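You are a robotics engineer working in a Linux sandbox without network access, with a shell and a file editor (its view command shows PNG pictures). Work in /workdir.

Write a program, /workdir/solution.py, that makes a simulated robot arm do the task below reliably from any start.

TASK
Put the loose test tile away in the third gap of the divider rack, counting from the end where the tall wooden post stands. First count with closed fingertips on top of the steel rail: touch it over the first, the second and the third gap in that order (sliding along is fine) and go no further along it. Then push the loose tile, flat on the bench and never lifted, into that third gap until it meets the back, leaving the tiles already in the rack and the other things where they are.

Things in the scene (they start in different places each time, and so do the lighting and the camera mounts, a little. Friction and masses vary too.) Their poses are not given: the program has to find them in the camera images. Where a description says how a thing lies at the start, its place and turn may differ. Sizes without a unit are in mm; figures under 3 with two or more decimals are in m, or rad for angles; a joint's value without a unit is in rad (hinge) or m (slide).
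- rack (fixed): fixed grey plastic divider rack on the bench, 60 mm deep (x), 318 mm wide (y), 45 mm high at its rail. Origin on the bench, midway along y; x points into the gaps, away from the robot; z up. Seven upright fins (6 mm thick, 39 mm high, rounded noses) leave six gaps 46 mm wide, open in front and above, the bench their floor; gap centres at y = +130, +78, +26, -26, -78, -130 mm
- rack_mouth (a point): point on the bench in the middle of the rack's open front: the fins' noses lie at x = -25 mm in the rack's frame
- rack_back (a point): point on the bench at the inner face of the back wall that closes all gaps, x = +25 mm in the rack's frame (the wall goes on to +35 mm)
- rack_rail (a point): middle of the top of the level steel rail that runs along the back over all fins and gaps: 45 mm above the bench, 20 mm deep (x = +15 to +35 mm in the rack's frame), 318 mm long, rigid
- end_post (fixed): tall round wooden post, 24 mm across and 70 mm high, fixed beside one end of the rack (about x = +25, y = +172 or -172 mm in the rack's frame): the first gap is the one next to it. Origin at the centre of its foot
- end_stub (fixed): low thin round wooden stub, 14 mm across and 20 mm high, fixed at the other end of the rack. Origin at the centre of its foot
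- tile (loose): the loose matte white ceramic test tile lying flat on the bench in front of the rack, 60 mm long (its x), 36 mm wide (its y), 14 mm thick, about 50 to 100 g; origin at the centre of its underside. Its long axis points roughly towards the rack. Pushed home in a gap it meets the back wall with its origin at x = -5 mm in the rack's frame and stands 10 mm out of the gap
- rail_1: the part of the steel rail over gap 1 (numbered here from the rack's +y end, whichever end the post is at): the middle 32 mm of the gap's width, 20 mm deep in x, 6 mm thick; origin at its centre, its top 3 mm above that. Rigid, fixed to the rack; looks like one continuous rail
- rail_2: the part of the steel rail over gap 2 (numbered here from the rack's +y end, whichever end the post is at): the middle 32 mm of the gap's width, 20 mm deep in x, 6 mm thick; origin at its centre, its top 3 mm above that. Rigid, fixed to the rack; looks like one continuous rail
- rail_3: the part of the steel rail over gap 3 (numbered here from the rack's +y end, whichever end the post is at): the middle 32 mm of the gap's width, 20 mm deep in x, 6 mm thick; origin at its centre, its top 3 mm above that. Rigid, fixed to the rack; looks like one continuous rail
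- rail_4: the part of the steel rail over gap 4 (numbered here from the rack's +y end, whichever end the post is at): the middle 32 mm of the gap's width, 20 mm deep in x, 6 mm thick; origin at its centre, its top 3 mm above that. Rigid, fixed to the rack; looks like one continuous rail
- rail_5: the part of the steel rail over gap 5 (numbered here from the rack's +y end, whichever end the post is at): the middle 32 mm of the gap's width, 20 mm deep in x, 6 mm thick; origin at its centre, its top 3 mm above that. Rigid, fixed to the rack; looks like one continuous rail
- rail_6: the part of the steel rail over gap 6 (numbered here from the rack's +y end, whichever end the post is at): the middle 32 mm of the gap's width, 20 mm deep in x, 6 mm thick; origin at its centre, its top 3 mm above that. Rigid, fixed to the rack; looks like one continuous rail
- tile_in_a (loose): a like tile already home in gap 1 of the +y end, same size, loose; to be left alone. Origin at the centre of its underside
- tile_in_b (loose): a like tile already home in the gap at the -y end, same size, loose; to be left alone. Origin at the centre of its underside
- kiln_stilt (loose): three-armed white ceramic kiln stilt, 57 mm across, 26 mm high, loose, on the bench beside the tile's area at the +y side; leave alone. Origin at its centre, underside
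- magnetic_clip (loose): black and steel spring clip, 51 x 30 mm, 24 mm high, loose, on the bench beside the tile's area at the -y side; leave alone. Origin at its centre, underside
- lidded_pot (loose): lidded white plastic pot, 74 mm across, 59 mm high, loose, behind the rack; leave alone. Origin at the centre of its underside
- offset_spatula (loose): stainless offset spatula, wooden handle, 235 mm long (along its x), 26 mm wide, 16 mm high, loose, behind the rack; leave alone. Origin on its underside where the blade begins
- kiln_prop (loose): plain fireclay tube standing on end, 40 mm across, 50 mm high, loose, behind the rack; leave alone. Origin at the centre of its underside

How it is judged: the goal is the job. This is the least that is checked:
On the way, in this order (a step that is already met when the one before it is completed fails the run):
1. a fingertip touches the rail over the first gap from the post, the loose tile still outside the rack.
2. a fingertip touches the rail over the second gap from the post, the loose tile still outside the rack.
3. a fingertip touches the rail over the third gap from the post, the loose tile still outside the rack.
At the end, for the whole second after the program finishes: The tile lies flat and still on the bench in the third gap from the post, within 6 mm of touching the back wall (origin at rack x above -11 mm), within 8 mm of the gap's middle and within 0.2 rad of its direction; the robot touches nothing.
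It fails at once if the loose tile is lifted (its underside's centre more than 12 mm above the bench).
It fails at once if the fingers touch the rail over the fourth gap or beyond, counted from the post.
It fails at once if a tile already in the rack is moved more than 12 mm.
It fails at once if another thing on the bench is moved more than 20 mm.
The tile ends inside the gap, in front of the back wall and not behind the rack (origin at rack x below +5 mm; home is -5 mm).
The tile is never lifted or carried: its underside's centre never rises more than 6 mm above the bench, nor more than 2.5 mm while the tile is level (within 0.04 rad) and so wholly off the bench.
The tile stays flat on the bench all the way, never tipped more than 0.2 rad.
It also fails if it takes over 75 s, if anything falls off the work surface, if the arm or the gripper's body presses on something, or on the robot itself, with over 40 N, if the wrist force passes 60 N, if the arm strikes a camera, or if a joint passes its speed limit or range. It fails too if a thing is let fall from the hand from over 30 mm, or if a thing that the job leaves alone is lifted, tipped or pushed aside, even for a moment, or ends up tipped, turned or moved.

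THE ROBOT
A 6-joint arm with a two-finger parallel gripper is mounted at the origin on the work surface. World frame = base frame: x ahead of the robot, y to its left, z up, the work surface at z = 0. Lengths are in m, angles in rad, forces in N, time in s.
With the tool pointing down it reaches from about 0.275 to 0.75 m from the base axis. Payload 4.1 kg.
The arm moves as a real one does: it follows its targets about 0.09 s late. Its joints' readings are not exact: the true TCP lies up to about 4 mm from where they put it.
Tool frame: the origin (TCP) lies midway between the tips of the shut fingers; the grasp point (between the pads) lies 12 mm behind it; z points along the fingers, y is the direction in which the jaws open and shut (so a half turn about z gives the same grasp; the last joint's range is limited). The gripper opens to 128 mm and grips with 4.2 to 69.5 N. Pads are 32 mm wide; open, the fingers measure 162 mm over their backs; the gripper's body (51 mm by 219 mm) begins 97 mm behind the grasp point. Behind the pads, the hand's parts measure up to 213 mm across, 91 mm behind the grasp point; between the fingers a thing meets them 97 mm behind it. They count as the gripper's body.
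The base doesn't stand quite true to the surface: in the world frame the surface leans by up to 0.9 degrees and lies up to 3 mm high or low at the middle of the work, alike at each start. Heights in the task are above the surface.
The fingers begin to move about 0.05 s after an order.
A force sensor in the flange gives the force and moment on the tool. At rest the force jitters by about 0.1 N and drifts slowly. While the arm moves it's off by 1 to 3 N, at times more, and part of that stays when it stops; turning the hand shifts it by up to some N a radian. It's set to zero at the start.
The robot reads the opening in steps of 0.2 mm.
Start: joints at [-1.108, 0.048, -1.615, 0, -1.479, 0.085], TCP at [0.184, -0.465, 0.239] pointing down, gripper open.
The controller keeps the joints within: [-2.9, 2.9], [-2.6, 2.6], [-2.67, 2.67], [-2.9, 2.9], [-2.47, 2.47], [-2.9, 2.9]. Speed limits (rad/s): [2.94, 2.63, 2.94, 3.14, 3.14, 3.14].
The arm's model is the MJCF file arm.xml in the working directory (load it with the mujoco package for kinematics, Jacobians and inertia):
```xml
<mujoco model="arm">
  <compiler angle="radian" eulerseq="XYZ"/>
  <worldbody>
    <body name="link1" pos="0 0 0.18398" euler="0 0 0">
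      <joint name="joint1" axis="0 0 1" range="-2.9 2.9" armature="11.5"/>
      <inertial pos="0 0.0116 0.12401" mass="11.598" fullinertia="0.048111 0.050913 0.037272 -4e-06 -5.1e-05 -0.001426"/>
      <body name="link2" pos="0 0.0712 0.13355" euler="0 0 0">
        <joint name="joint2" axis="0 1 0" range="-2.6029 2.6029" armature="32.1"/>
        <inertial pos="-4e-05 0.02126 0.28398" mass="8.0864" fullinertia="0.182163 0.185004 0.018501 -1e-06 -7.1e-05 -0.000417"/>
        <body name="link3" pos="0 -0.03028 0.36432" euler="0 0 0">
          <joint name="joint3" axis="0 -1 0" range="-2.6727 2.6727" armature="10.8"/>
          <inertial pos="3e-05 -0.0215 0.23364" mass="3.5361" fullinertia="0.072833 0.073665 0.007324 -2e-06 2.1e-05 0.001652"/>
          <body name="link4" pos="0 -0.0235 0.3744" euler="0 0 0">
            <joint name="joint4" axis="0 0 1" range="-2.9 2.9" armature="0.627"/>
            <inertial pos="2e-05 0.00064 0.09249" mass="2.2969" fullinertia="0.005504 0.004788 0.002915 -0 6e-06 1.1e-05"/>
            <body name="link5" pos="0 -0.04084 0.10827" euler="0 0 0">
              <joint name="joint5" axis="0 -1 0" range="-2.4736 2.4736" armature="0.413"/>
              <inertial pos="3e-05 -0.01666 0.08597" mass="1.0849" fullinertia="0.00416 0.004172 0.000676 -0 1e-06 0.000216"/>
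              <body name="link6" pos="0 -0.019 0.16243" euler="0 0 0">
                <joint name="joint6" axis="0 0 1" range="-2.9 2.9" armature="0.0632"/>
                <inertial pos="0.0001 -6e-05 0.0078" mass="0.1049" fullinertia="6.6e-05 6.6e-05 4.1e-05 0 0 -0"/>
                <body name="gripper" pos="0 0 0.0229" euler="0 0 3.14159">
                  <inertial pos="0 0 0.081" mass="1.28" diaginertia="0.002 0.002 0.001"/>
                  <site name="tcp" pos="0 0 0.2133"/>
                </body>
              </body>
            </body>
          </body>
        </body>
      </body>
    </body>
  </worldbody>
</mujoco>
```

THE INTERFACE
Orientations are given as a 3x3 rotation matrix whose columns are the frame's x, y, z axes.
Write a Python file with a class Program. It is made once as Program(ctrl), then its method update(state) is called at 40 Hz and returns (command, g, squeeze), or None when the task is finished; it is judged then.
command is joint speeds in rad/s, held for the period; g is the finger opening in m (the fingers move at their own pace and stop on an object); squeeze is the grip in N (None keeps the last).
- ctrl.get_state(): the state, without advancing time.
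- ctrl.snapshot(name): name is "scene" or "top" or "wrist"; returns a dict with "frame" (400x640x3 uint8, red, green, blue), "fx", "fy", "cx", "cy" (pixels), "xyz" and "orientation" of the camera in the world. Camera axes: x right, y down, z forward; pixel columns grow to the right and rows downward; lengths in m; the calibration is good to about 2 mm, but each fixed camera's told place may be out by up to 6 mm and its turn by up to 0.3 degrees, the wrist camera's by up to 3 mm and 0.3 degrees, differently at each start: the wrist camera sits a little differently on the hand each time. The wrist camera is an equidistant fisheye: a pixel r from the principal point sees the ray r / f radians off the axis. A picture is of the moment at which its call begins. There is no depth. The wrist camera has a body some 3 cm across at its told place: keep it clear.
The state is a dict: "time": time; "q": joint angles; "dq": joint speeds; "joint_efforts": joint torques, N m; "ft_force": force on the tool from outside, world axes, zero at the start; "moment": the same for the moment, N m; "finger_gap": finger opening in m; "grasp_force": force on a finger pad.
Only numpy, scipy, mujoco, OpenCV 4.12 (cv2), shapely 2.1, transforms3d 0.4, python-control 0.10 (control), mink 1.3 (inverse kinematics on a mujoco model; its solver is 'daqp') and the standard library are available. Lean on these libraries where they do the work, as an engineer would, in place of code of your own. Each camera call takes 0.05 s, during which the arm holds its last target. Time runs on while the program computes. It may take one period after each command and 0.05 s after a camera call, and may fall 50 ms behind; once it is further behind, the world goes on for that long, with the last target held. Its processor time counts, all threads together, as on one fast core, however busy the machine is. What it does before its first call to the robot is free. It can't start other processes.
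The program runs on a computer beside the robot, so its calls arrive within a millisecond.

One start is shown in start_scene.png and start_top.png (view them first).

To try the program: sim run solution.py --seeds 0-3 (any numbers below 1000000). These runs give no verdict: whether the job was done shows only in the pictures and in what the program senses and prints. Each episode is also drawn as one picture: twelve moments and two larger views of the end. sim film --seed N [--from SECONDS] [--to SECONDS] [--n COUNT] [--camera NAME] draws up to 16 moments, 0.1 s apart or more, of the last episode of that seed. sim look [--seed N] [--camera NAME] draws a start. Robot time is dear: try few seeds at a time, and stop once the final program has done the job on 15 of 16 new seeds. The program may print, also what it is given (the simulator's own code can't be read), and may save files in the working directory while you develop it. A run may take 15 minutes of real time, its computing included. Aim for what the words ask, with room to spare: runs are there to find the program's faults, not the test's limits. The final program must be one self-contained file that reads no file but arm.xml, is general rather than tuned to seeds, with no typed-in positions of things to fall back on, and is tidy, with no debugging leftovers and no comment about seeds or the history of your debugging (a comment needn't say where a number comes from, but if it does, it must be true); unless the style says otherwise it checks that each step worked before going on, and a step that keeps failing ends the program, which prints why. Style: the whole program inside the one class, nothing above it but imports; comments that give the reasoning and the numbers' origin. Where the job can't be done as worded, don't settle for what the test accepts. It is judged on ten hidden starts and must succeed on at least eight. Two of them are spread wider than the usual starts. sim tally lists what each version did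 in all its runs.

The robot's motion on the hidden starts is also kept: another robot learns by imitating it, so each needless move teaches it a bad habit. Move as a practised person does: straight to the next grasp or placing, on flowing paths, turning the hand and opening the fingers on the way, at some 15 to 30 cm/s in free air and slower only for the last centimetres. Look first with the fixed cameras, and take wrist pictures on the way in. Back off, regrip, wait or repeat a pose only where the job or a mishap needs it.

View /workdir/start_scene.png

View /workdir/start_top.png

```bash
cd /workdir; ls -la; sim --help; cat arm.xml | head -5; nproc; python -V
```

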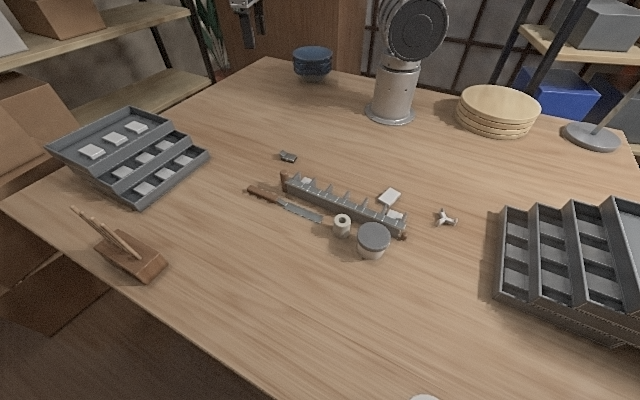

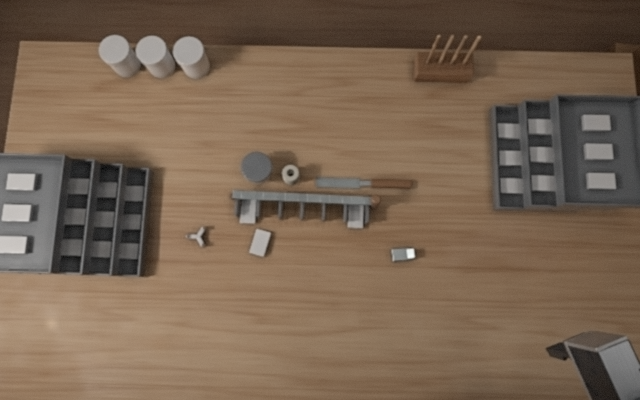

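```text
total 688
drwxr-xr-x  3 agent agent   4096 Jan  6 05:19 .
drwxr-xr-x 23 root  root    4096 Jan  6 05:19 ..
-rw-r--r--  1 agent agent   2093 Jan  1  1970 arm.xml
drwxr-xr-x  2 agent agent   4096 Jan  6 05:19 pics
-rw-r--r--  1 agent agent 381673 Jan  1  1970 start_scene.png
-rw-r--r--  1 agent agent 299222 Jan  1  1970 start_top.png
usage: sim [-h] {run,look,film,tally} ...

positional arguments:
  {run,look,film,tally}

options:
  -h, --help            show this help message and exit
<mujoco model="arm">
  <compiler angle="radian" eulerseq="XYZ"/>
  <worldbody>
    <body name="link1" pos="0 0 0.18398" euler="0 0 0">
      <joint name="joint1" axis="0 0 1" range="-2.9 2.9" armature="11.5"/>
4
Python 3.13.15
```

```bash
cd /workdir; for c in run look film tally; do sim $c --help; done; ls pics; sim tally
```

```text
usage: sim run [-h] [--seeds SEEDS] [--film] program

positional arguments:
  program

options:
  -h, --help     show this help message and exit
  --seeds SEEDS
  --film
usage: sim look [-h] [--seed SEED] [--camera CAMERA]

options:
  -h, --help       show this help message and exit
  --seed SEED
  --camera CAMERA
usage: sim film [-h] [--seed SEED] [--from START] [--to STOP] [--n N]
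                [--camera CAMERA]

options:
  -h, --help       show this help message and exit
  --seed SEED
  --from START
  --to STOP
  --n N
  --camera CAMERA
usage: sim tally [-h] [program]

positional arguments:
  program

options:
  -h, --help  show this help message and exit
no runs yet
```

```bash
cd /workdir; mkdir -p dev data; cat > dev/cap.py <<'E'
import numpy as np, pickle, os, time
class Program:
    def __init__(s, ctrl):
        d={n:ctrl.snapshot(n) for n in ("top","scene","wrist")}
        d['state']=ctrl.get_state()
        for n in ("top","scene","wrist"):
            print(n,{k:np.round(v,4).tolist() for k,v in d[n].items() if k!='frame'})
        print(d['state'])
        pickle.dump(d,open(f"/workdir/data/cap_{time.time_ns()}.pkl","wb"))
    def update(s,st): return None
E
time sim run dev/cap.py --seeds 0-7; ls data pics
```

```text
seed 0: ran (1.45 s)
  peaks (forces smoothed over 0.04 s; joint_speed as a share of its limit): {'wrist_N': 0.03, 'joint_speed': 0.0}
  printed:
    top {'fx': 496.8623, 'fy': 496.8623, 'cx': 314.271, 'cy': 197.5867, 'xyz': [0.3433, -0.014, 1.1728], 'orientation': [[-0.0251, -0.9778, 0.2079], [-0.9996, 0.0271, 0.0065], [-0.012, -0.2077, -0.9781]]}
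    scene {'fx': 266.376, 'fy': 266.376, 'cx': 322.2052, 'cy': 198.6839, 'xyz': [0.9786, 0.2268, 0.5711], 'orientation': [[-0.4882, 0.6459, -0.5869], [0.8725, 0.3759, -0.312], [0.0191, -0.6645, -0.7471]]}
    wrist {'fx': 309.7069, 'fy': 309.7069, 'cx': 316.6749, 'cy': 197.897, 'xyz': [0.1981, -0.5413, 0.4304], 'orientation': [[-0.9292, -0.3579, -0.0918], [-0.3695, 0.9001, 0.2309], [-0.0, 0.2484, -0.9686]]}
    {'time': 0.15, 'q': array([-1.10810700e+00,  4.85661174e-02, -1.61559885e+00,  9.21082868e-05,
           -1.47895879e+00,  8.49225425e-02]), 'dq': array([ 0.00045594, -0.0006867 , -0.0008835 ,  0.0004508 ,  0.00051196,
           -0.00026822]), 'joint_efforts': array([-6.01550526e-02, -3.20855355e+01,  3.03680831e+01, -1.39444211e+00,
            9.78143589e-02, -5.66877700e-03]), 'ft_force': array([-0.04227366,  0.13462549, -0.09735568]), 'moment': array([ 0.01149765, -0.00392222, -0.00423929]), 'grasp_force': 0.0, 'finger_gap': 0.128592}
seed 1: ran (1.45 s)
  peaks (forces smoothed over 0.04 s; joint_speed as a share of its limit): {'wrist_N': 0.03, 'joint_speed': 0.0}
  printed:
    top {'fx': 496.8623, 'fy': 496.8623, 'cx': 314.271, 'cy': 197.5867, 'xyz': [0.3259, -0.0036, 1.1941], 'orientation': [[-0.0396, -0.9757, 0.2156], [-0.999, 0.0429, 0.0104], [-0.0194, -0.215, -0.9764]]}
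    scene {'fx': 266.376, 'fy': 266.376, 'cx': 322.2052, 'cy': 198.6839, 'xyz': [0.9812, 0.2057, 0.5325], 'orientation': [[-0.431, 0.6572, -0.6184], [0.9022, 0.3275, -0.2807], [0.018, -0.6789, -0.734]]}
    wrist {'fx': 309.7069, 'fy': 309.7069, 'cx': 316.6749, 'cy': 197.897, 'xyz': [0.1981, -0.5413, 0.4304], 'orientation': [[-0.9292, -0.3579, -0.0918], [-0.3695, 0.9001, 0.2309], [-0.0, 0.2484, -0.9686]]}
    {'time': 0.15, 'q': array([-1.10810100e+00,  4.85685822e-02, -1.61561405e+00,  9.50309999e-05,
           -1.47897760e+00,  8.48985671e-02]), 'dq': array([-6.45627235e-04, -8.96746421e-04,  7.13306651e-05, -9.84134870e-04,
           -8.88858936e-04,  8.87686906e-04]), 'joint_efforts': array([-8.34069766e-02, -3.20975795e+01,  3.03812592e+01, -1.39377372e+00,
            1.02500584e-01,  1.03005457e-02]), 'ft_force': array([ 0.12849672, -0.02764503,  0.01395885]), 'moment': array([-0.00296838,  0.00488283, -0.004339  ]), 'grasp_force': 0.0, 'finger_gap': 0.128592}
seed 2: ran (1.45 s)
  peaks (forces smoothed over 0.04 s; joint_speed as a share of its limit): {'wrist_N': 0.03, 'joint_speed': 0.0}
  printed:
    top {'fx': 496.8623, 'fy': 496.8623, 'cx': 314.271, 'cy': 197.5867, 'xyz': [0.3374, 0.0133, 1.1995], 'orientation': [[-0.1018, -0.9721, 0.2111], [-0.9948, 0.1009, -0.0149], [-0.0068, -0.2116, -0.9773]]}
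    scene {'fx': 266.376, 'fy': 266.376, 'cx': 322.2052, 'cy': 198.6839, 'xyz': [0.9979, 0.2331, 0.5568], 'orientation': [[-0.4936, 0.6378, -0.5912], [0.8697, 0.3587, -0.3391], [-0.0042, -0.6815, -0.7318]]}
    wrist {'fx': 309.7069, 'fy': 309.7069, 'cx': 316.6749, 'cy': 197.897, 'xyz': [0.1981, -0.5413, 0.4304], 'orientation': [[-0.9292, -0.3579, -0.0918], [-0.3695, 0.9001, 0.2309], [-0.0, 0.2484, -0.9686]]}
    {'time': 0.15, 'q': array([-1.10809360e+00,  4.85853004e-02, -1.61560997e+00,  8.30207239e-05,
           -1.47895904e+00,  8.49087198e-02]), 'dq': array([-0.00083312, -0.00038862,  0.00115111,  0.00013466,  0.00110758,
           -0.00017656]), 'joint_efforts': array([-8.16757340e-02, -3.21062130e+01,  3.03730188e+01, -1.40252734e+00,
            9.64189912e-02, -1.17113873e-02]), 'ft_force': array([-0.11467648,  0.03578468,  0.07184165]), 'moment': array([ 0.00200523,  0.00283718, -0.00671599]), 'grasp_force': 0.0, 'finger_gap': 0.128592}
seed 3: ran (1.45 s)
  peaks (forces smoothed over 0.04 s; joint_speed as a share of its limit): {'wrist_N': 0.03, 'joint_speed': 0.0}
  printed:
    top {'fx': 496.8623, 'fy': 496.8623, 'cx': 314.271, 'cy': 197.5867, 'xyz': [0.3504, -0.0035, 1.2001], 'orientation': [[0.023, -0.9831, 0.1814], [-0.9996, -0.0197, 0.0199], [-0.016, -0.1818, -0.9832]]}
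    scene {'fx': 266.376, 'fy': 266.376, 'cx': 322.2052, 'cy': 198.6839, 'xyz': [0.9971, 0.2176, 0.5579], 'orientation': [[-0.4734, 0.6491, -0.5955], [0.8808, 0.3529, -0.3156], [0.0053, -0.6739, -0.7388]]}
    wrist {'fx': 309.7069, 'fy': 309.7069, 'cx': 316.6749, 'cy': 197.897, 'xyz': [0.1981, -0.5413, 0.4304], 'orientation': [[-0.9292, -0.3579, -0.0918], [-0.3695, 0.9001, 0.2309], [-0.0, 0.2484, -0.9686]]}
    {'time': 0.15, 'q': array([-1.10809823e+00,  4.85848948e-02, -1.61560643e+00,  8.54318361e-05,
           -1.47894889e+00,  8.48862053e-02]), 'dq': array([-0.00076379,  0.00060189,  0.00085424,  0.00026083,  0.00157663,
           -0.00072274]), 'joint_efforts': array([-8.18835505e-02, -3.21006892e+01,  3.03751932e+01, -1.40707611e+00,
            1.01461219e-01,  3.64356866e-03]), 'ft_force': array([ 0.05884781, -0.0801123 , -0.17144692]), 'moment': array([-0.00345064, -0.01256923,  0.00365866]), 'grasp_force': 0.0, 'finger_gap': 0.128592}
seed 4: ran (1.45 s)
  peaks (forces smoothed over 0.04 s; joint_speed as a share of its limit): {'wrist_N': 0.03, 'joint_speed': 0.0}
  printed:
    top {'fx': 496.8623, 'fy': 496.8623, 'cx': 314.271, 'cy': 197.5867, 'xyz': [0.327, -0.0168, 1.1973], 'orientation': [[0.0855, -0.9726, 0.2162], [-0.9963, -0.0821, 0.0249], [-0.0065, -0.2176, -0.976]]}
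    scene {'fx': 266.376, 'fy': 266.376, 'cx': 322.2052, 'cy': 198.6839, 'xyz': [0.9947, 0.2427, 0.5578], 'orientation': [[-0.4516, 0.6373, -0.6244], [0.8922, 0.3273, -0.3113], [0.006, -0.6977, -0.7164]]}
    wrist {'fx': 309.7069, 'fy': 309.7069, 'cx': 316.6749, 'cy': 197.897, 'xyz': [0.1981, -0.5413, 0.4304], 'orientation': [[-0.9292, -0.3579, -0.0918], [-0.3695, 0.9001, 0.2309], [-0.0, 0.2484, -0.9686]]}
    {'time': 0.15, 'q': array([-1.10808410e+00,  4.85671794e-02, -1.61560914e+00,  8.80634107e-05,
           -1.47895272e+00,  8.49001742e-02]), 'dq': array([ 1.49273210e-03,  7.18259984e-05,  2.04304718e-03, -5.12266239e-04,
            8.21499059e-04,  5.16794052e-04]), 'joint_efforts': array([-6.99021649e-02, -3.20948996e+01,  3.03826270e+01, -1.39127532e+00,
            1.01669903e-01,  4.04342536e-03]), 'ft_force': array([ 0.14082054, -0.05618125,  0.20924655]), 'moment': array([0.00435402, 0.00021459, 0.00431246]), 'grasp_force': 0.0, 'finger_gap': 0.128592}
seed 5: ran (1.45 s)
  peaks (forces smoothed over 0.04 s; joint_speed as a share of its limit): {'wrist_N': 0.03, 'joint_speed': 0.0}
  printed:
    top {'fx': 496.8623, 'fy': 496.8623, 'cx': 314.271, 'cy': 197.5867, 'xyz': [0.3358, 0.0083, 1.1852], 'orientation': [[-0.1052, -0.9733, 0.2041], [-0.9944, 0.1054, -0.0096], [-0.0122, -0.204, -0.9789]]}
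    scene {'fx': 266.376, 'fy': 266.376, 'cx': 322.2052, 'cy': 198.6839, 'xyz': [0.9849, 0.2147, 0.5568], 'orientation': [[-0.5014, 0.6322, -0.5907], [0.8648, 0.3874, -0.3194], [0.0269, -0.671, -0.741]]}
    wrist {'fx': 309.7069, 'fy': 309.7069, 'cx': 316.6749, 'cy': 197.897, 'xyz': [0.1981, -0.5413, 0.4304], 'orientation': [[-0.9292, -0.3579, -0.0918], [-0.3695, 0.9001, 0.2309], [-0.0, 0.2484, -0.9686]]}
    {'time': 0.15, 'q': array([-1.10809248e+00,  4.85615169e-02, -1.61561423e+00,  7.99662019e-05,
           -1.47894668e+00,  8.48794376e-02]), 'dq': array([ 0.00055697, -0.00049647,  0.00024654,  0.00149978,  0.00174824,
           -0.00032248]), 'joint_efforts': array([-7.52181074e-02, -3.21007538e+01,  3.03768075e+01, -1.40193686e+00,
            9.48522433e-02,  1.25539407e-03]), 'ft_force': array([-0.24990477, -0.24684262,  0.14857218]), 'moment': array([-0.00737965, -0.00496477, -0.00406353]), 'grasp_force': 0.0, 'finger_gap': 0.128592}
seed 6: ran (1.45 s)
  peaks (forces smoothed over 0.04 s; joint_speed as a share of its limit): {'wrist_N': 0.03, 'joint_speed': 0.0}
  printed:
    top {'fx': 496.8623, 'fy': 496.8623, 'cx': 314.271, 'cy': 197.5867, 'xyz': [0.363, -0.0177, 1.1872], 'orientation': [[0.0126, -0.9813, 0.1922], [-0.9999, -0.0111, 0.0085], [-0.0062, -0.1923, -0.9813]]}
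    scene {'fx': 266.376, 'fy': 266.376, 'cx': 322.2052, 'cy': 198.6839, 'xyz': [0.9803, 0.2211, 0.5636], 'orientation': [[-0.4563, 0.6607, -0.5961], [0.8898, 0.3481, -0.2952], [0.0125, -0.665, -0.7467]]}
    wrist {'fx': 309.7069, 'fy': 309.7069, 'cx': 316.6749, 'cy': 197.897, 'xyz': [0.1981, -0.5413, 0.4304], 'orientation': [[-0.9292, -0.3579, -0.0918], [-0.3695, 0.9001, 0.2309], [-0.0, 0.2484, -0.9686]]}
    {'time': 0.15, 'q': array([-1.10809856e+00,  4.85711170e-02, -1.61562155e+00,  9.32821201e-05,
           -1.47894663e+00,  8.49139743e-02]), 'dq': array([-7.79627605e-04,  7.81489348e-04, -8.00657301e-04,  8.68044872e-04,
           -3.91305181e-04,  6.79205092e-05]), 'joint_efforts': array([-7.21235467e-02, -3.21111276e+01,  3.03763085e+01, -1.39714272e+00,
            9.62590903e-02, -1.71335743e-03]), 'ft_force': array([ 0.16018926,  0.04116599, -0.21465171]), 'moment': array([-0.00755671, -0.00208515,  0.00273818]), 'grasp_force': 0.0, 'finger_gap': 0.128592}
seed 7: ran (1.45 s)
  peaks (forces smoothed over 0.04 s; joint_speed as a share of its limit): {'wrist_N': 0.03, 'joint_speed': 0.0}
  printed:
    top {'fx': 496.8623, 'fy': 496.8623, 'cx': 314.271, 'cy': 197.5867, 'xyz': [0.3226, -0.0129, 1.178], 'orientation': [[0.1063, -0.9696, 0.2203], [-0.9943, -0.103, 0.0267], [-0.0032, -0.2219, -0.9751]]}
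    scene {'fx': 266.376, 'fy': 266.376, 'cx': 322.2052, 'cy': 198.6839, 'xyz': [0.9727, 0.21, 0.5319], 'orientation': [[-0.4738, 0.6468, -0.5977], [0.8806, 0.3439, -0.3259], [-0.0052, -0.6807, -0.7325]]}
    wrist {'fx': 309.7069, 'fy': 309.7069, 'cx': 316.6749, 'cy': 197.897, 'xyz': [0.1981, -0.5413, 0.4303], 'orientation': [[-0.9292, -0.3579, -0.0918], [-0.3695, 0.9001, 0.2309], [-0.0, 0.2484, -0.9686]]}
    {'time': 0.15, 'q': array([-1.10808527e+00,  4.85652487e-02, -1.61561195e+00,  8.01327627e-05,
           -1.47896454e+00,  8.48994749e-02]), 'dq': array([ 0.00162292,  0.00051441,  0.00055074,  0.00032863, -0.00015991,
            0.00092403]), 'joint_efforts': array([-7.54365301e-02, -3.21074275e+01,  3.03784797e+01, -1.39553016e+00,
            1.00265584e-01, -1.03800915e-02]), 'ft_force': array([-0.11222411, -0.09495057, -0.2892493 ]), 'moment': array([ 0.0025591 , -0.00338779,  0.01823947]), 'grasp_force': 0.0, 'finger_gap': 0.128592}
8 run
data:
cap_1799212775563964081.pkl
cap_1799212775574758799.pkl
cap_1799212775586286987.pkl
cap_1799212775593194742.pkl
cap_1799212777625006475.pkl
cap_1799212777730789061.pkl
cap_1799212777734950764.pkl
cap_1799212777816046402.pkl

pics:

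real	0m4.690s
user	0m0.022s
sys	0m0.000s
```

```bash
cd /workdir; cat > dev/mont.py <<'E'
import pickle,glob,cv2,numpy as np
fs=sorted(glob.glob('data/cap_*.pkl'))
ims=[]
for f in fs:
    d=pickle.load(open(f,'rb'))
    ims.append(cv2.resize(d['top']['frame'][110:330,150:480,::-1],None,fx=2,fy=2,interpolation=cv2.INTER_CUBIC))
cv2.imwrite('pics/m.png',np.vstack([np.hstack(ims[i:i+2]) for i in range(0,8,2)]))
cv2.imwrite('pics/w.png',d['wrist']['frame'][:,:,::-1])
E
python dev/mont.py
```

View /workdir/pics/m.png

View /workdir/pics/w.png

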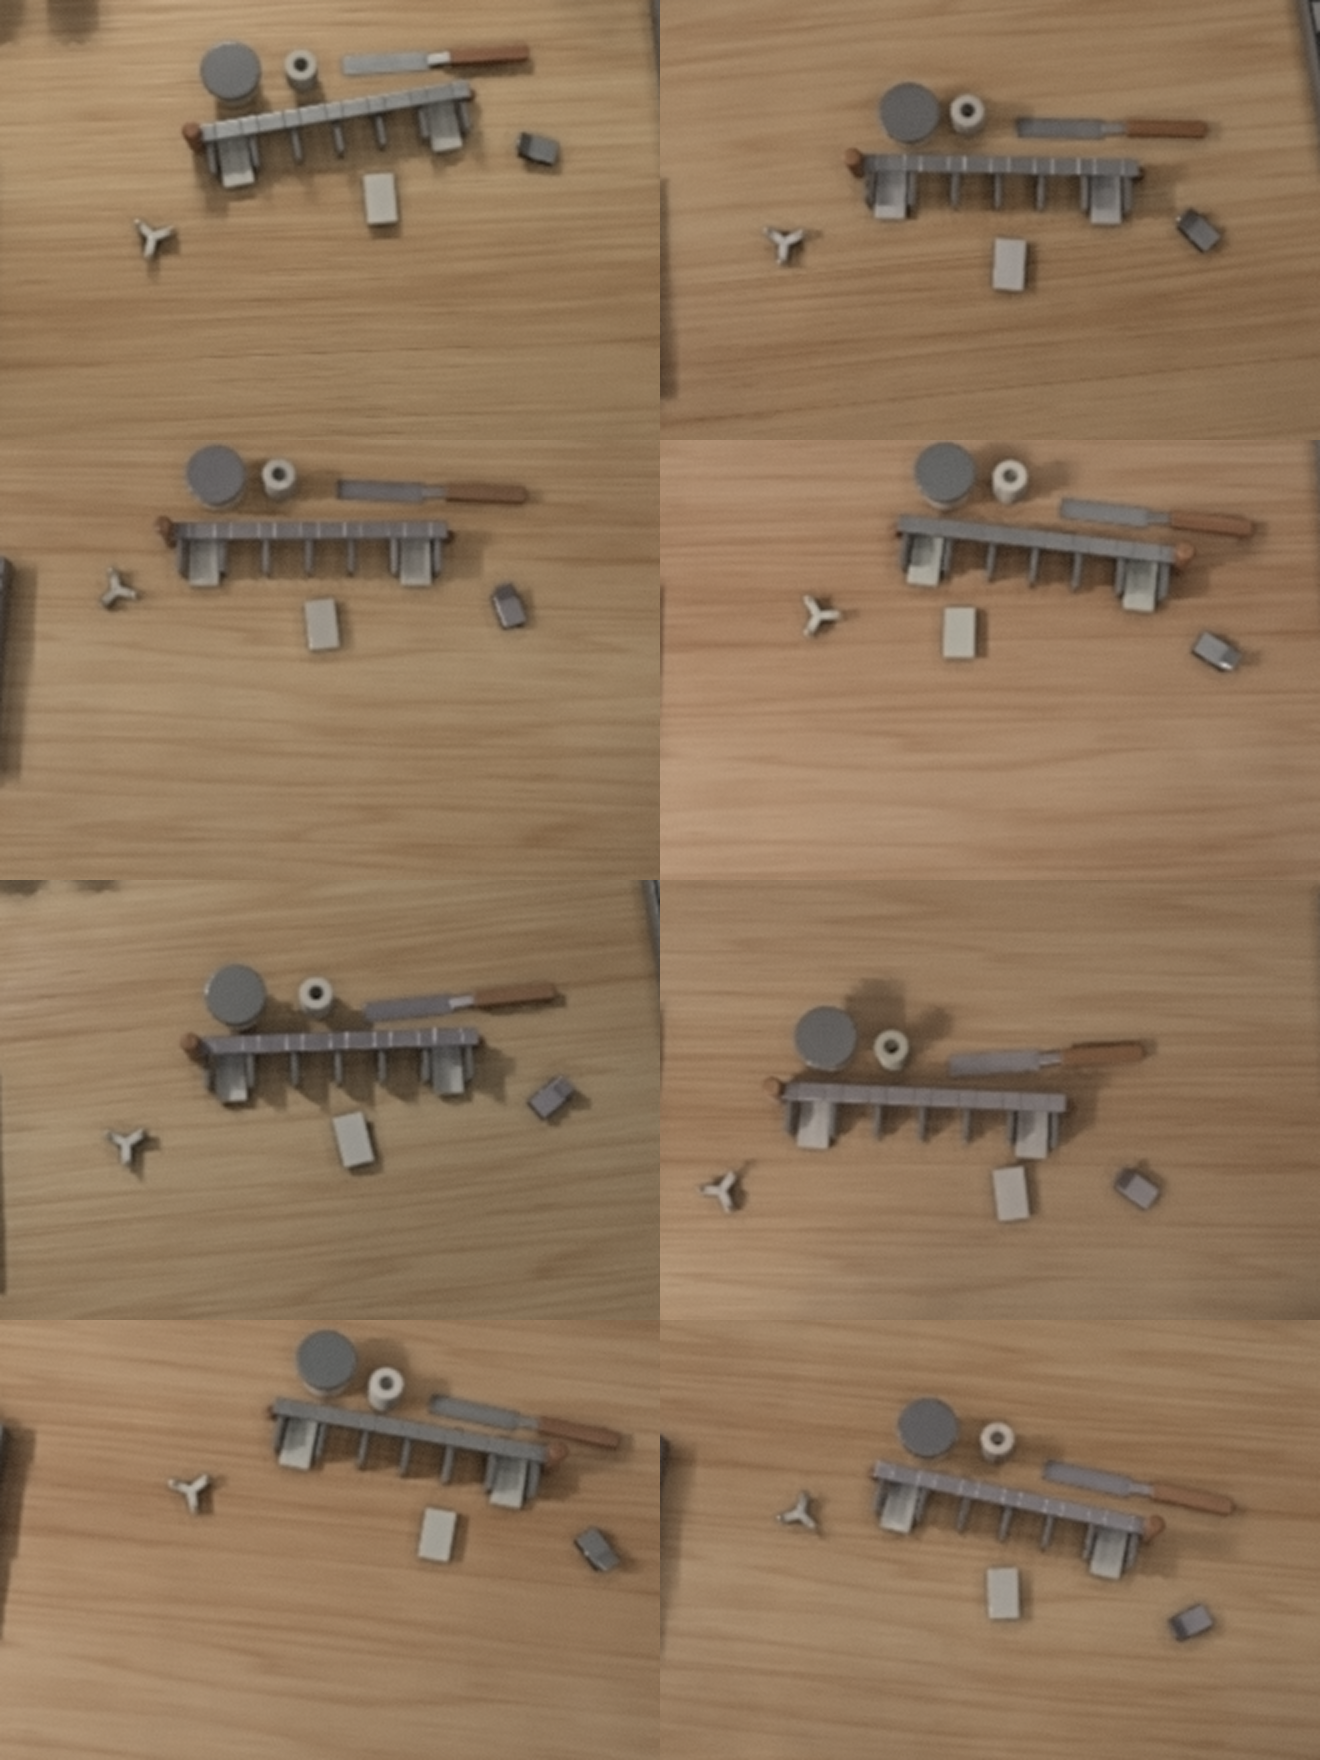

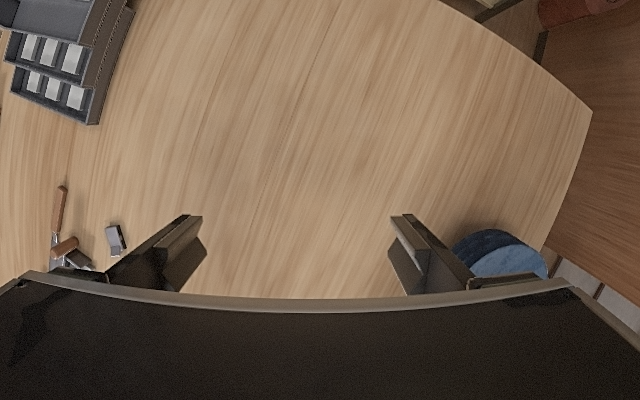

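```bash
cd /workdir; cat > dev/chroma.py <<'E'
import pickle,glob,cv2,numpy as np
fs=sorted(glob.glob('data/cap_*.pkl'))
rows=[]
for f in fs[2:8]:
    d=pickle.load(open(f,'rb'))
    r=[]
    for n,sl in (('top',np.s_[110:290,190:480]),('scene',np.s_[120:300,200:490])):
        im=d[n]['frame'][sl].astype(np.float32); s=im.sum(2)+10
        a=(im[...,0]-im[...,2])/s; b=(im[...,0]-im[...,1])/s
        r+=[im[...,::-1]]+[np.dstack([x]*3) for x in (a*900,b*1400)]
    rows.append(np.hstack(r))
cv2.imwrite('pics/m.png',np.clip(np.vstack(rows),0,255).astype(np.uint8))
E
python dev/chroma.py
cat > dev/explore.py <<'E'
import numpy as np, pickle, mujoco, mink
from scipy.spatial.transform import Rotation as Ro
class Program:
    def __init__(s, ctrl):
        s.m=mujoco.MjModel.from_xml_path('arm.xml'); s.cfg=mink.Configuration(s.m)
        s.task=mink.FrameTask('tcp','site',1.0,0.3)
        s.c=ctrl; s.st=ctrl.get_state(); s.cfg.update(s.st['q']); s.log=[]; s.pics=[]; s.g=0.0
        T=s.cfg.get_transform_frame_to_world('tcp','site'); s.p=T.translation(); R=T.rotation().as_matrix(); print(R)
        s.yaw=np.arctan2(R[1,0],R[0,0]); print(s.yaw)
        w=ctrl.snapshot('wrist'); print(R.T@(w['xyz']-s.p), R.T@w['orientation'])
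        s.gen=s.run()
    def step(s,p,yaw):
        R=Ro.from_euler('z',yaw).as_matrix()@np.diag([1,-1,-1.])
        s.task.set_target(mink.SE3.from_rotation_and_translation(mink.SO3.from_matrix(R),p))
        v=mink.solve_ik(s.cfg,[s.task],0.025,'daqp',1e-8); s.cfg.integrate_inplace(v,0.025)
        s.log.append((s.st,s.cfg.q.copy(),p))
        return v,s.g,None
    def move(s,p,yaw,T,snap=None):
        p=np.array(p);n=int(T*40)
        for i in range(1,n+1):
            u=i/n;u=u**3*(10-15*u+6*u*u)
            if snap and i==n//2: s.snap('wrist')
            yield s.step(s.p+(p-s.p)*u,s.yaw+(yaw-s.yaw)*u)
        s.p,s.yaw=p,yaw
        for i in range(10): yield s.step(p,yaw)
    def snap(s,n): 
        st=s.c.get_state(); s.pics.append((n,s.c.snapshot(n),st))
    def run(s):
        s.snap('top')
        y0=np.round((s.yaw+1.39)/np.pi)*np.pi
        yield from s.move([.48,-.1,.15],y0,2.2); s.snap('wrist')
        yield from s.move([.48,.1,.09],y0,1.2,True); s.snap('wrist')
        yield from s.move([.70,.14,.44],y0+0.3,2.2); s.snap('scene')
        yield from s.move([.70,.14,.44],y0+0.3+1.57,1.3); s.snap('scene')
        s.g=.03
        yield from s.move([.70,.14,.44],y0+0.3+.7,1.); s.snap('scene'); s.snap('wrist')
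        pickle.dump((s.log,s.pics),open('/workdir/data/explore.pkl','wb'))
    def update(s,st):
        s.st=st; return next(s.gen,None)
E
sim run dev/explore.py --seeds 0
```

View /workdir/pics/m.png

```text
seed 0: stopped at 7.41 s: the arm or the gripper's body pressed on something with over 40 N (7.41 s)
  peaks (forces smoothed over 0.04 s; joint_speed as a share of its limit): {'wrist_N': 44.11, 'joint_speed': 0.96}
  printed:
    [[ 3.68882992e-01 -9.29475647e-01 -5.99811677e-04]
     [-9.29474604e-01 -3.68883477e-01  1.39350525e-03]
     [-1.51648981e-03  4.34693350e-05 -9.99998849e-01]]
    -1.1929888984647499
    [ 0.07640698  0.01551542 -0.1926783 ] [[ 6.22158857e-04 -9.69020222e-01 -2.46980609e-01]
     [ 9.99999804e-01  6.19673503e-04  8.77906156e-05]
     [ 6.79764574e-05 -2.46980615e-01  9.69020418e-01]]
seed 0 drawn, picture: /workdir/pics/film_9_0.png
1 run
```

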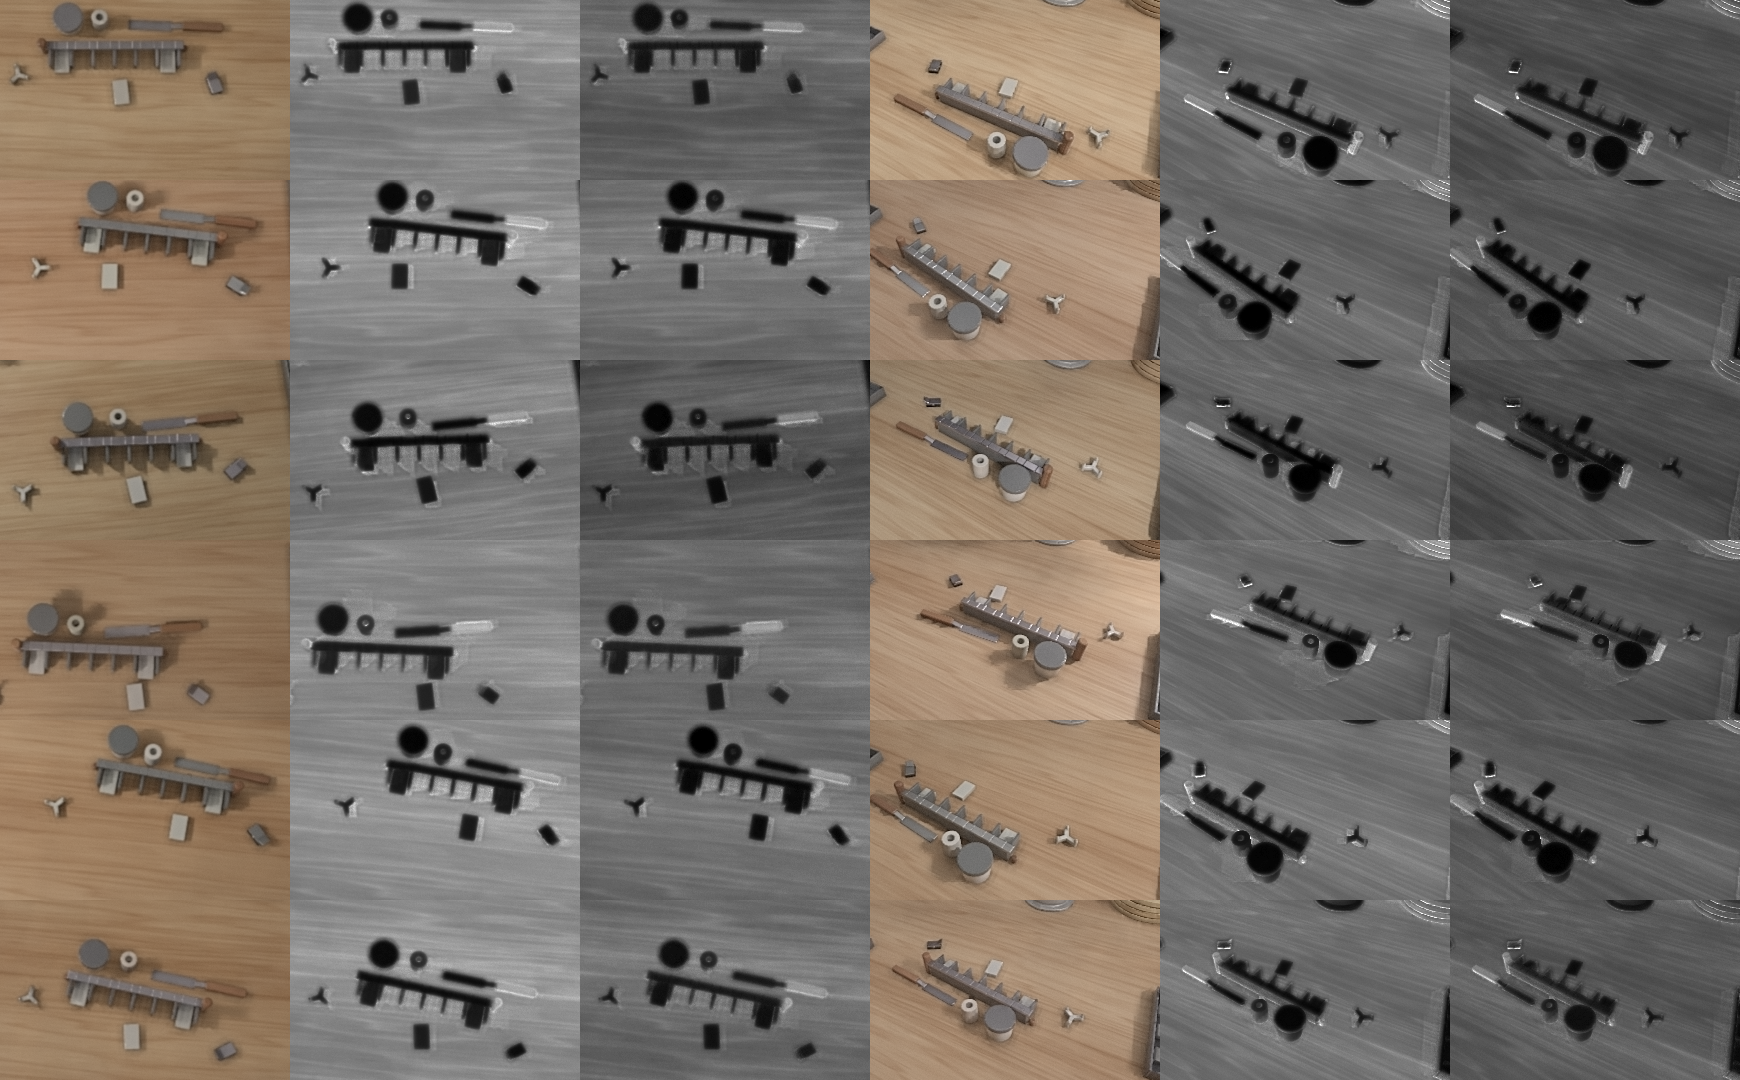

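View /workdir/pics/film_9_0.png

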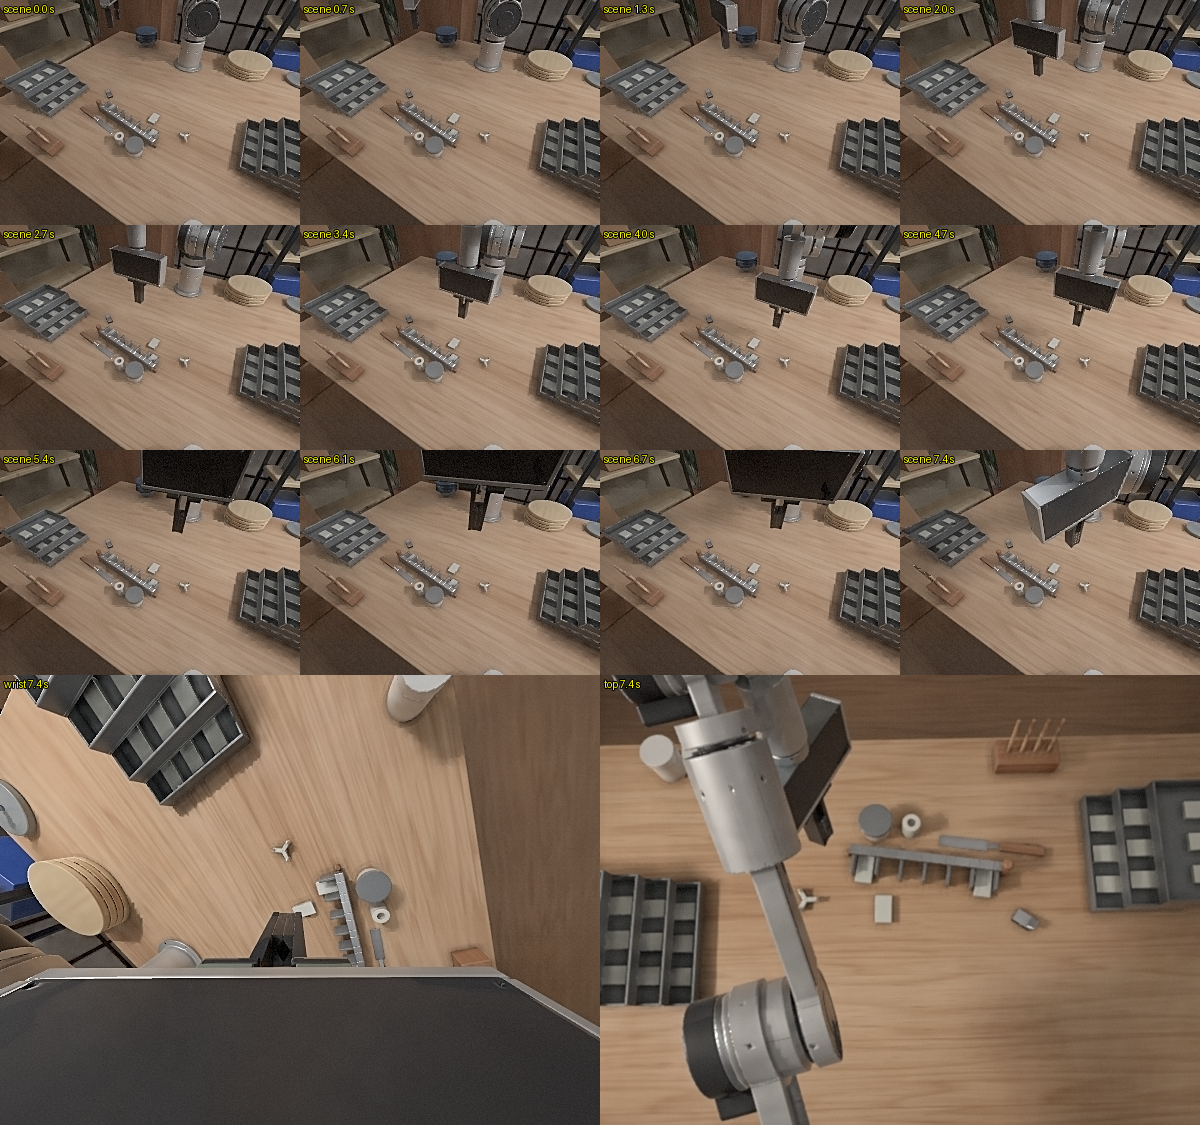

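```bash
cd /workdir; python - <<'E'
import re
s=open('dev/explore.py').read()
a=s.index("        yield from s.move([.70"); b=s.index("        pickle.dump")
s=s[:a]+"""        yield from s.move([.68,.10,.26],y0+0.3,1.8); s.snap('scene'); s.snap('wrist')
        yield from s.move([.68,.10,.26],y0+0.3-1.57,1.5); s.snap('scene')
        s.g=.03
        yield from s.move([.68,.10,.26],y0+0.3-.7,1.); s.snap('scene'); s.snap('wrist')
"""+s[b:]
s=s.replace("y0=np.round((s.yaw+1.39)/np.pi)*np.pi","y0=0.")
open('dev/explore.py','w').write(s)
E
sim run dev/explore.py --seeds 0
cat > dev/v.py <<'E'
import pickle,cv2,numpy as np
log,pics=pickle.load(open('data/explore.pkl','rb'))
w=[p[1]['frame'][...,::-1] for p in pics if p[0]=='wrist']
cv2.imwrite('pics/w.png',np.vstack([np.hstack(w[:2]),np.hstack(w[2:4])]))
o=[]
for n,p,st in pics:
    if n=='scene':
        c=p['orientation'].T@(np.array([.68,.1,.29])-p['xyz']);u=int(p['cx']+p['fx']*c[0]/c[2]);v=int(p['cy']+p['fy']*c[1]/c[2])
        im=p['frame'][max(v-45,0):max(v-45,0)+80,u-35:u+35,::-1]
        o.append(cv2.resize(((im/255.)**.5*255).astype(np.uint8),None,fx=7,fy=7,interpolation=cv2.INTER_CUBIC))
o2=[cv2.resize(((x[170:310,230:440]/255.)**.5*255).astype(np.uint8),None,fx=3.5,fy=3.5,interpolation=cv2.INTER_CUBIC) for x in w[3:5]]
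cv2.imwrite('pics/m.png',np.vstack([np.hstack(o),np.hstack(o2)]))
for i in range(0,len(log),8):
    st,q,p=log[i]; print(round(st['time'],3),np.round(st['q']-q,4),np.round(st['ft_force'],2),round(st['finger_gap'],4))
E
python dev/v.py
```

View /workdir/pics/m.png

View /workdir/pics/w.png

```text
seed 0: ran (10.75 s)
  peaks (forces smoothed over 0.04 s; joint_speed as a share of its limit): {'wrist_N': 2.39, 'joint_speed': 0.62}
  printed:
    [[ 3.68882992e-01 -9.29475647e-01 -5.99811677e-04]
     [-9.29474604e-01 -3.68883477e-01  1.39350525e-03]
     [-1.51648981e-03  4.34693350e-05 -9.99998849e-01]]
    -1.1929888984647499
    [ 0.07640698  0.01551542 -0.1926783 ] [[ 6.22158857e-04 -9.69020222e-01 -2.46980609e-01]
     [ 9.99999804e-01  6.19673503e-04  8.77906156e-05]
     [ 6.79764574e-05 -2.46980615e-01  9.69020418e-01]]
seed 0 drawn, picture: /workdir/pics/film_10_0.png
1 run
0.05 [-0.0001  0.0017  0.0017  0.0001 -0.0016 -0.    ] [-0.08 -0.02  0.01] 0.1286
0.3 [-0.007   0.0051  0.0069  0.0001 -0.0018  0.0027] [-0.83 -0.65  0.11] 0.1056
0.5 [-0.0253  0.0168  0.0228  0.0001 -0.0051  0.0081] [-0.9  -0.82  0.33] 0.0636
0.7 [-0.0482  0.0248  0.0346  0.0001 -0.0088  0.0127] [-2.59 -0.65  0.03] 0.0212
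0.9 [-0.0729  0.0229  0.0365  0.0001 -0.0117  0.013 ] [-3.36 -0.97 -0.13] 0.0005
1.1 [-0.09    0.0071  0.0246  0.0001 -0.0145  0.0105] [-4.14 -0.35 -0.49] 0.0005
1.3 [-0.0907 -0.0162  0.0046  0.0001 -0.0166  0.0105] [-7.05 -0.84 -0.57] 0.0005
1.5 [-0.0743 -0.034  -0.0136  0.0001 -0.0157  0.0139] [-6.83 -0.09 -0.18] 0.0005
1.7 [-0.0494 -0.0347 -0.0214  0.0001 -0.0114  0.0156] [-8.08 -2.29 -0.48] 0.0005
1.9 [-0.0249 -0.0234 -0.0169  0.0001 -0.006   0.0118] [-8.15 -3.15 -0.22] 0.0005
2.1 [-0.0073 -0.0091 -0.0066  0.0001 -0.002   0.0049] [-9.35 -3.51 -0.17] 0.0005
2.3 [-0.001  -0.0018  0.      0.0001 -0.0002  0.0004] [-10.08  -3.47  -0.17] 0.0005
2.5 [-0.001  -0.0017  0.0001  0.0001 -0.0001  0.    ] [-10.07  -4.     0.09] 0.0005
2.75 [-0.0099 -0.0002  0.0054  0.0001 -0.0027 -0.0091] [-10.08  -4.33  -0.41] 0.0005
2.95 [-0.0419  0.0044  0.0192 -0.0003 -0.0121 -0.0382] [-9.06 -5.2   0.69] 0.0005
3.15 [-0.0646 -0.005   0.0161 -0.0003 -0.0194 -0.0624] [-9.02 -4.48 -0.65] 0.0005
3.4 [-0.0604 -0.0186  0.0037 -0.0003 -0.018  -0.059 ] [-9.84 -5.29  0.78] 0.0005
3.6 [-0.0288 -0.0146 -0.004  -0.0003 -0.0098 -0.034 ] [-10.32  -3.32  -1.58] 0.0005
3.8 [-0.0007 -0.0008 -0.001  -0.0003 -0.0014 -0.0058] [-9.45 -3.6  -0.3 ] 0.0005
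4.0 [-0.0005 -0.0008  0.001  -0.0003 -0.0001 -0.0001] [-10.21  -3.58  -0.18] 0.0005
4.25 [-0.001  -0.0025 -0.0012 -0.0003  0.0013  0.0013] [-9.58 -3.47 -0.21] 0.0005
4.45 [ 0.0033 -0.0116 -0.0215 -0.0003  0.0118  0.0113] [-9.82 -3.81 -1.14] 0.0005
4.65 [ 0.0072 -0.0237 -0.0484 -0.0003  0.0261  0.0251] [-9.66 -4.11 -1.12] 0.0005
4.85 [ 0.0091 -0.0373 -0.0755 -0.0003  0.0398  0.0361] [-10.14  -5.52  -1.27] 0.0005
5.05 [ 0.0089 -0.0478 -0.0939 -0.0003  0.0485  0.0404] [-10.57  -5.36  -0.78] 0.0005
5.25 [ 0.0071 -0.0508 -0.0975 -0.0003  0.0501  0.0371] [-10.59  -7.62   0.26] 0.0005
5.45 [ 0.0045 -0.0426 -0.0809 -0.0003  0.0424  0.0274] [-10.63  -5.7    0.42] 0.0005
5.65 [ 0.0019 -0.0222 -0.0432 -0.0003  0.0253  0.0146] [-10.8   -6.26   0.65] 0.0005
5.85 [ 0.     -0.0003 -0.003  -0.0003  0.0065  0.0035] [-9.96 -6.31 -0.24] 0.0005
6.05 [-0.0002  0.0003  0.0006 -0.0003  0.0003  0.0002] [-10.78  -6.42  -0.36] 0.0005
6.35 [-0.0002 -0.0025 -0.0004 -0.0003  0.0001 -0.0018] [-10.24  -6.06  -0.15] 0.0005
6.55 [-0.0002 -0.001   0.0007 -0.0002  0.0001 -0.0478] [-10.95  -6.54  -0.49] 0.0005
6.75 [-2.000e-04 -5.000e-04  8.000e-04 -1.000e-04  1.000e-04 -1.255e-01] [-10.    -4.99   0.16] 0.0005
6.95 [-2.000e-04 -5.000e-04  8.000e-04 -1.000e-04  1.000e-04 -1.845e-01] [-9.16 -2.96  0.39] 0.0005
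7.15 [-2.000e-04 -5.000e-04  8.000e-04 -1.000e-04  1.000e-04 -1.956e-01] [-5.77 -0.63  0.7 ] 0.0005
7.35 [-2.000e-04 -5.000e-04  8.000e-04 -1.000e-04  1.000e-04 -1.538e-01] [-2.08  0.39  0.59] 0.0005
7.55 [-0.0002 -0.0005  0.0008 -0.0001  0.0001 -0.0784] [-0.3   0.64 -0.1 ] 0.0005
7.75 [-0.0002 -0.0005  0.0008 -0.0001  0.0001 -0.013 ] [ 0.25  0.24 -0.44] 0.0005
7.95 [-0.0002 -0.0005  0.0009 -0.0001  0.0001 -0.0004] [ 0.87  0.2  -0.17] 0.0005
8.2 [-0.0002 -0.0005  0.0011 -0.0001 -0.      0.0137] [ 0.89  0.01 -0.14] 0.005
8.4 [-0.0002 -0.0003  0.0011 -0.0001 -0.      0.098 ] [-0.41  0.01  0.19] 0.0292
8.6 [-2.000e-04 -3.000e-04  1.100e-03 -1.000e-04 -0.000e+00  1.606e-01] [-1.95 -0.52 -0.56] 0.0301
8.8 [-2.000e-04 -3.000e-04  1.100e-03 -1.000e-04 -0.000e+00  1.314e-01] [-4.51 -0.1  -0.52] 0.0301
9.0 [-0.0002 -0.0003  0.0011 -0.0001 -0.      0.0407] [-6.97 -1.56  0.2 ] 0.0301
9.2 [-0.0002 -0.0003  0.0011 -0.0001 -0.      0.0016] [-7.   -1.45 -0.26] 0.0301
```

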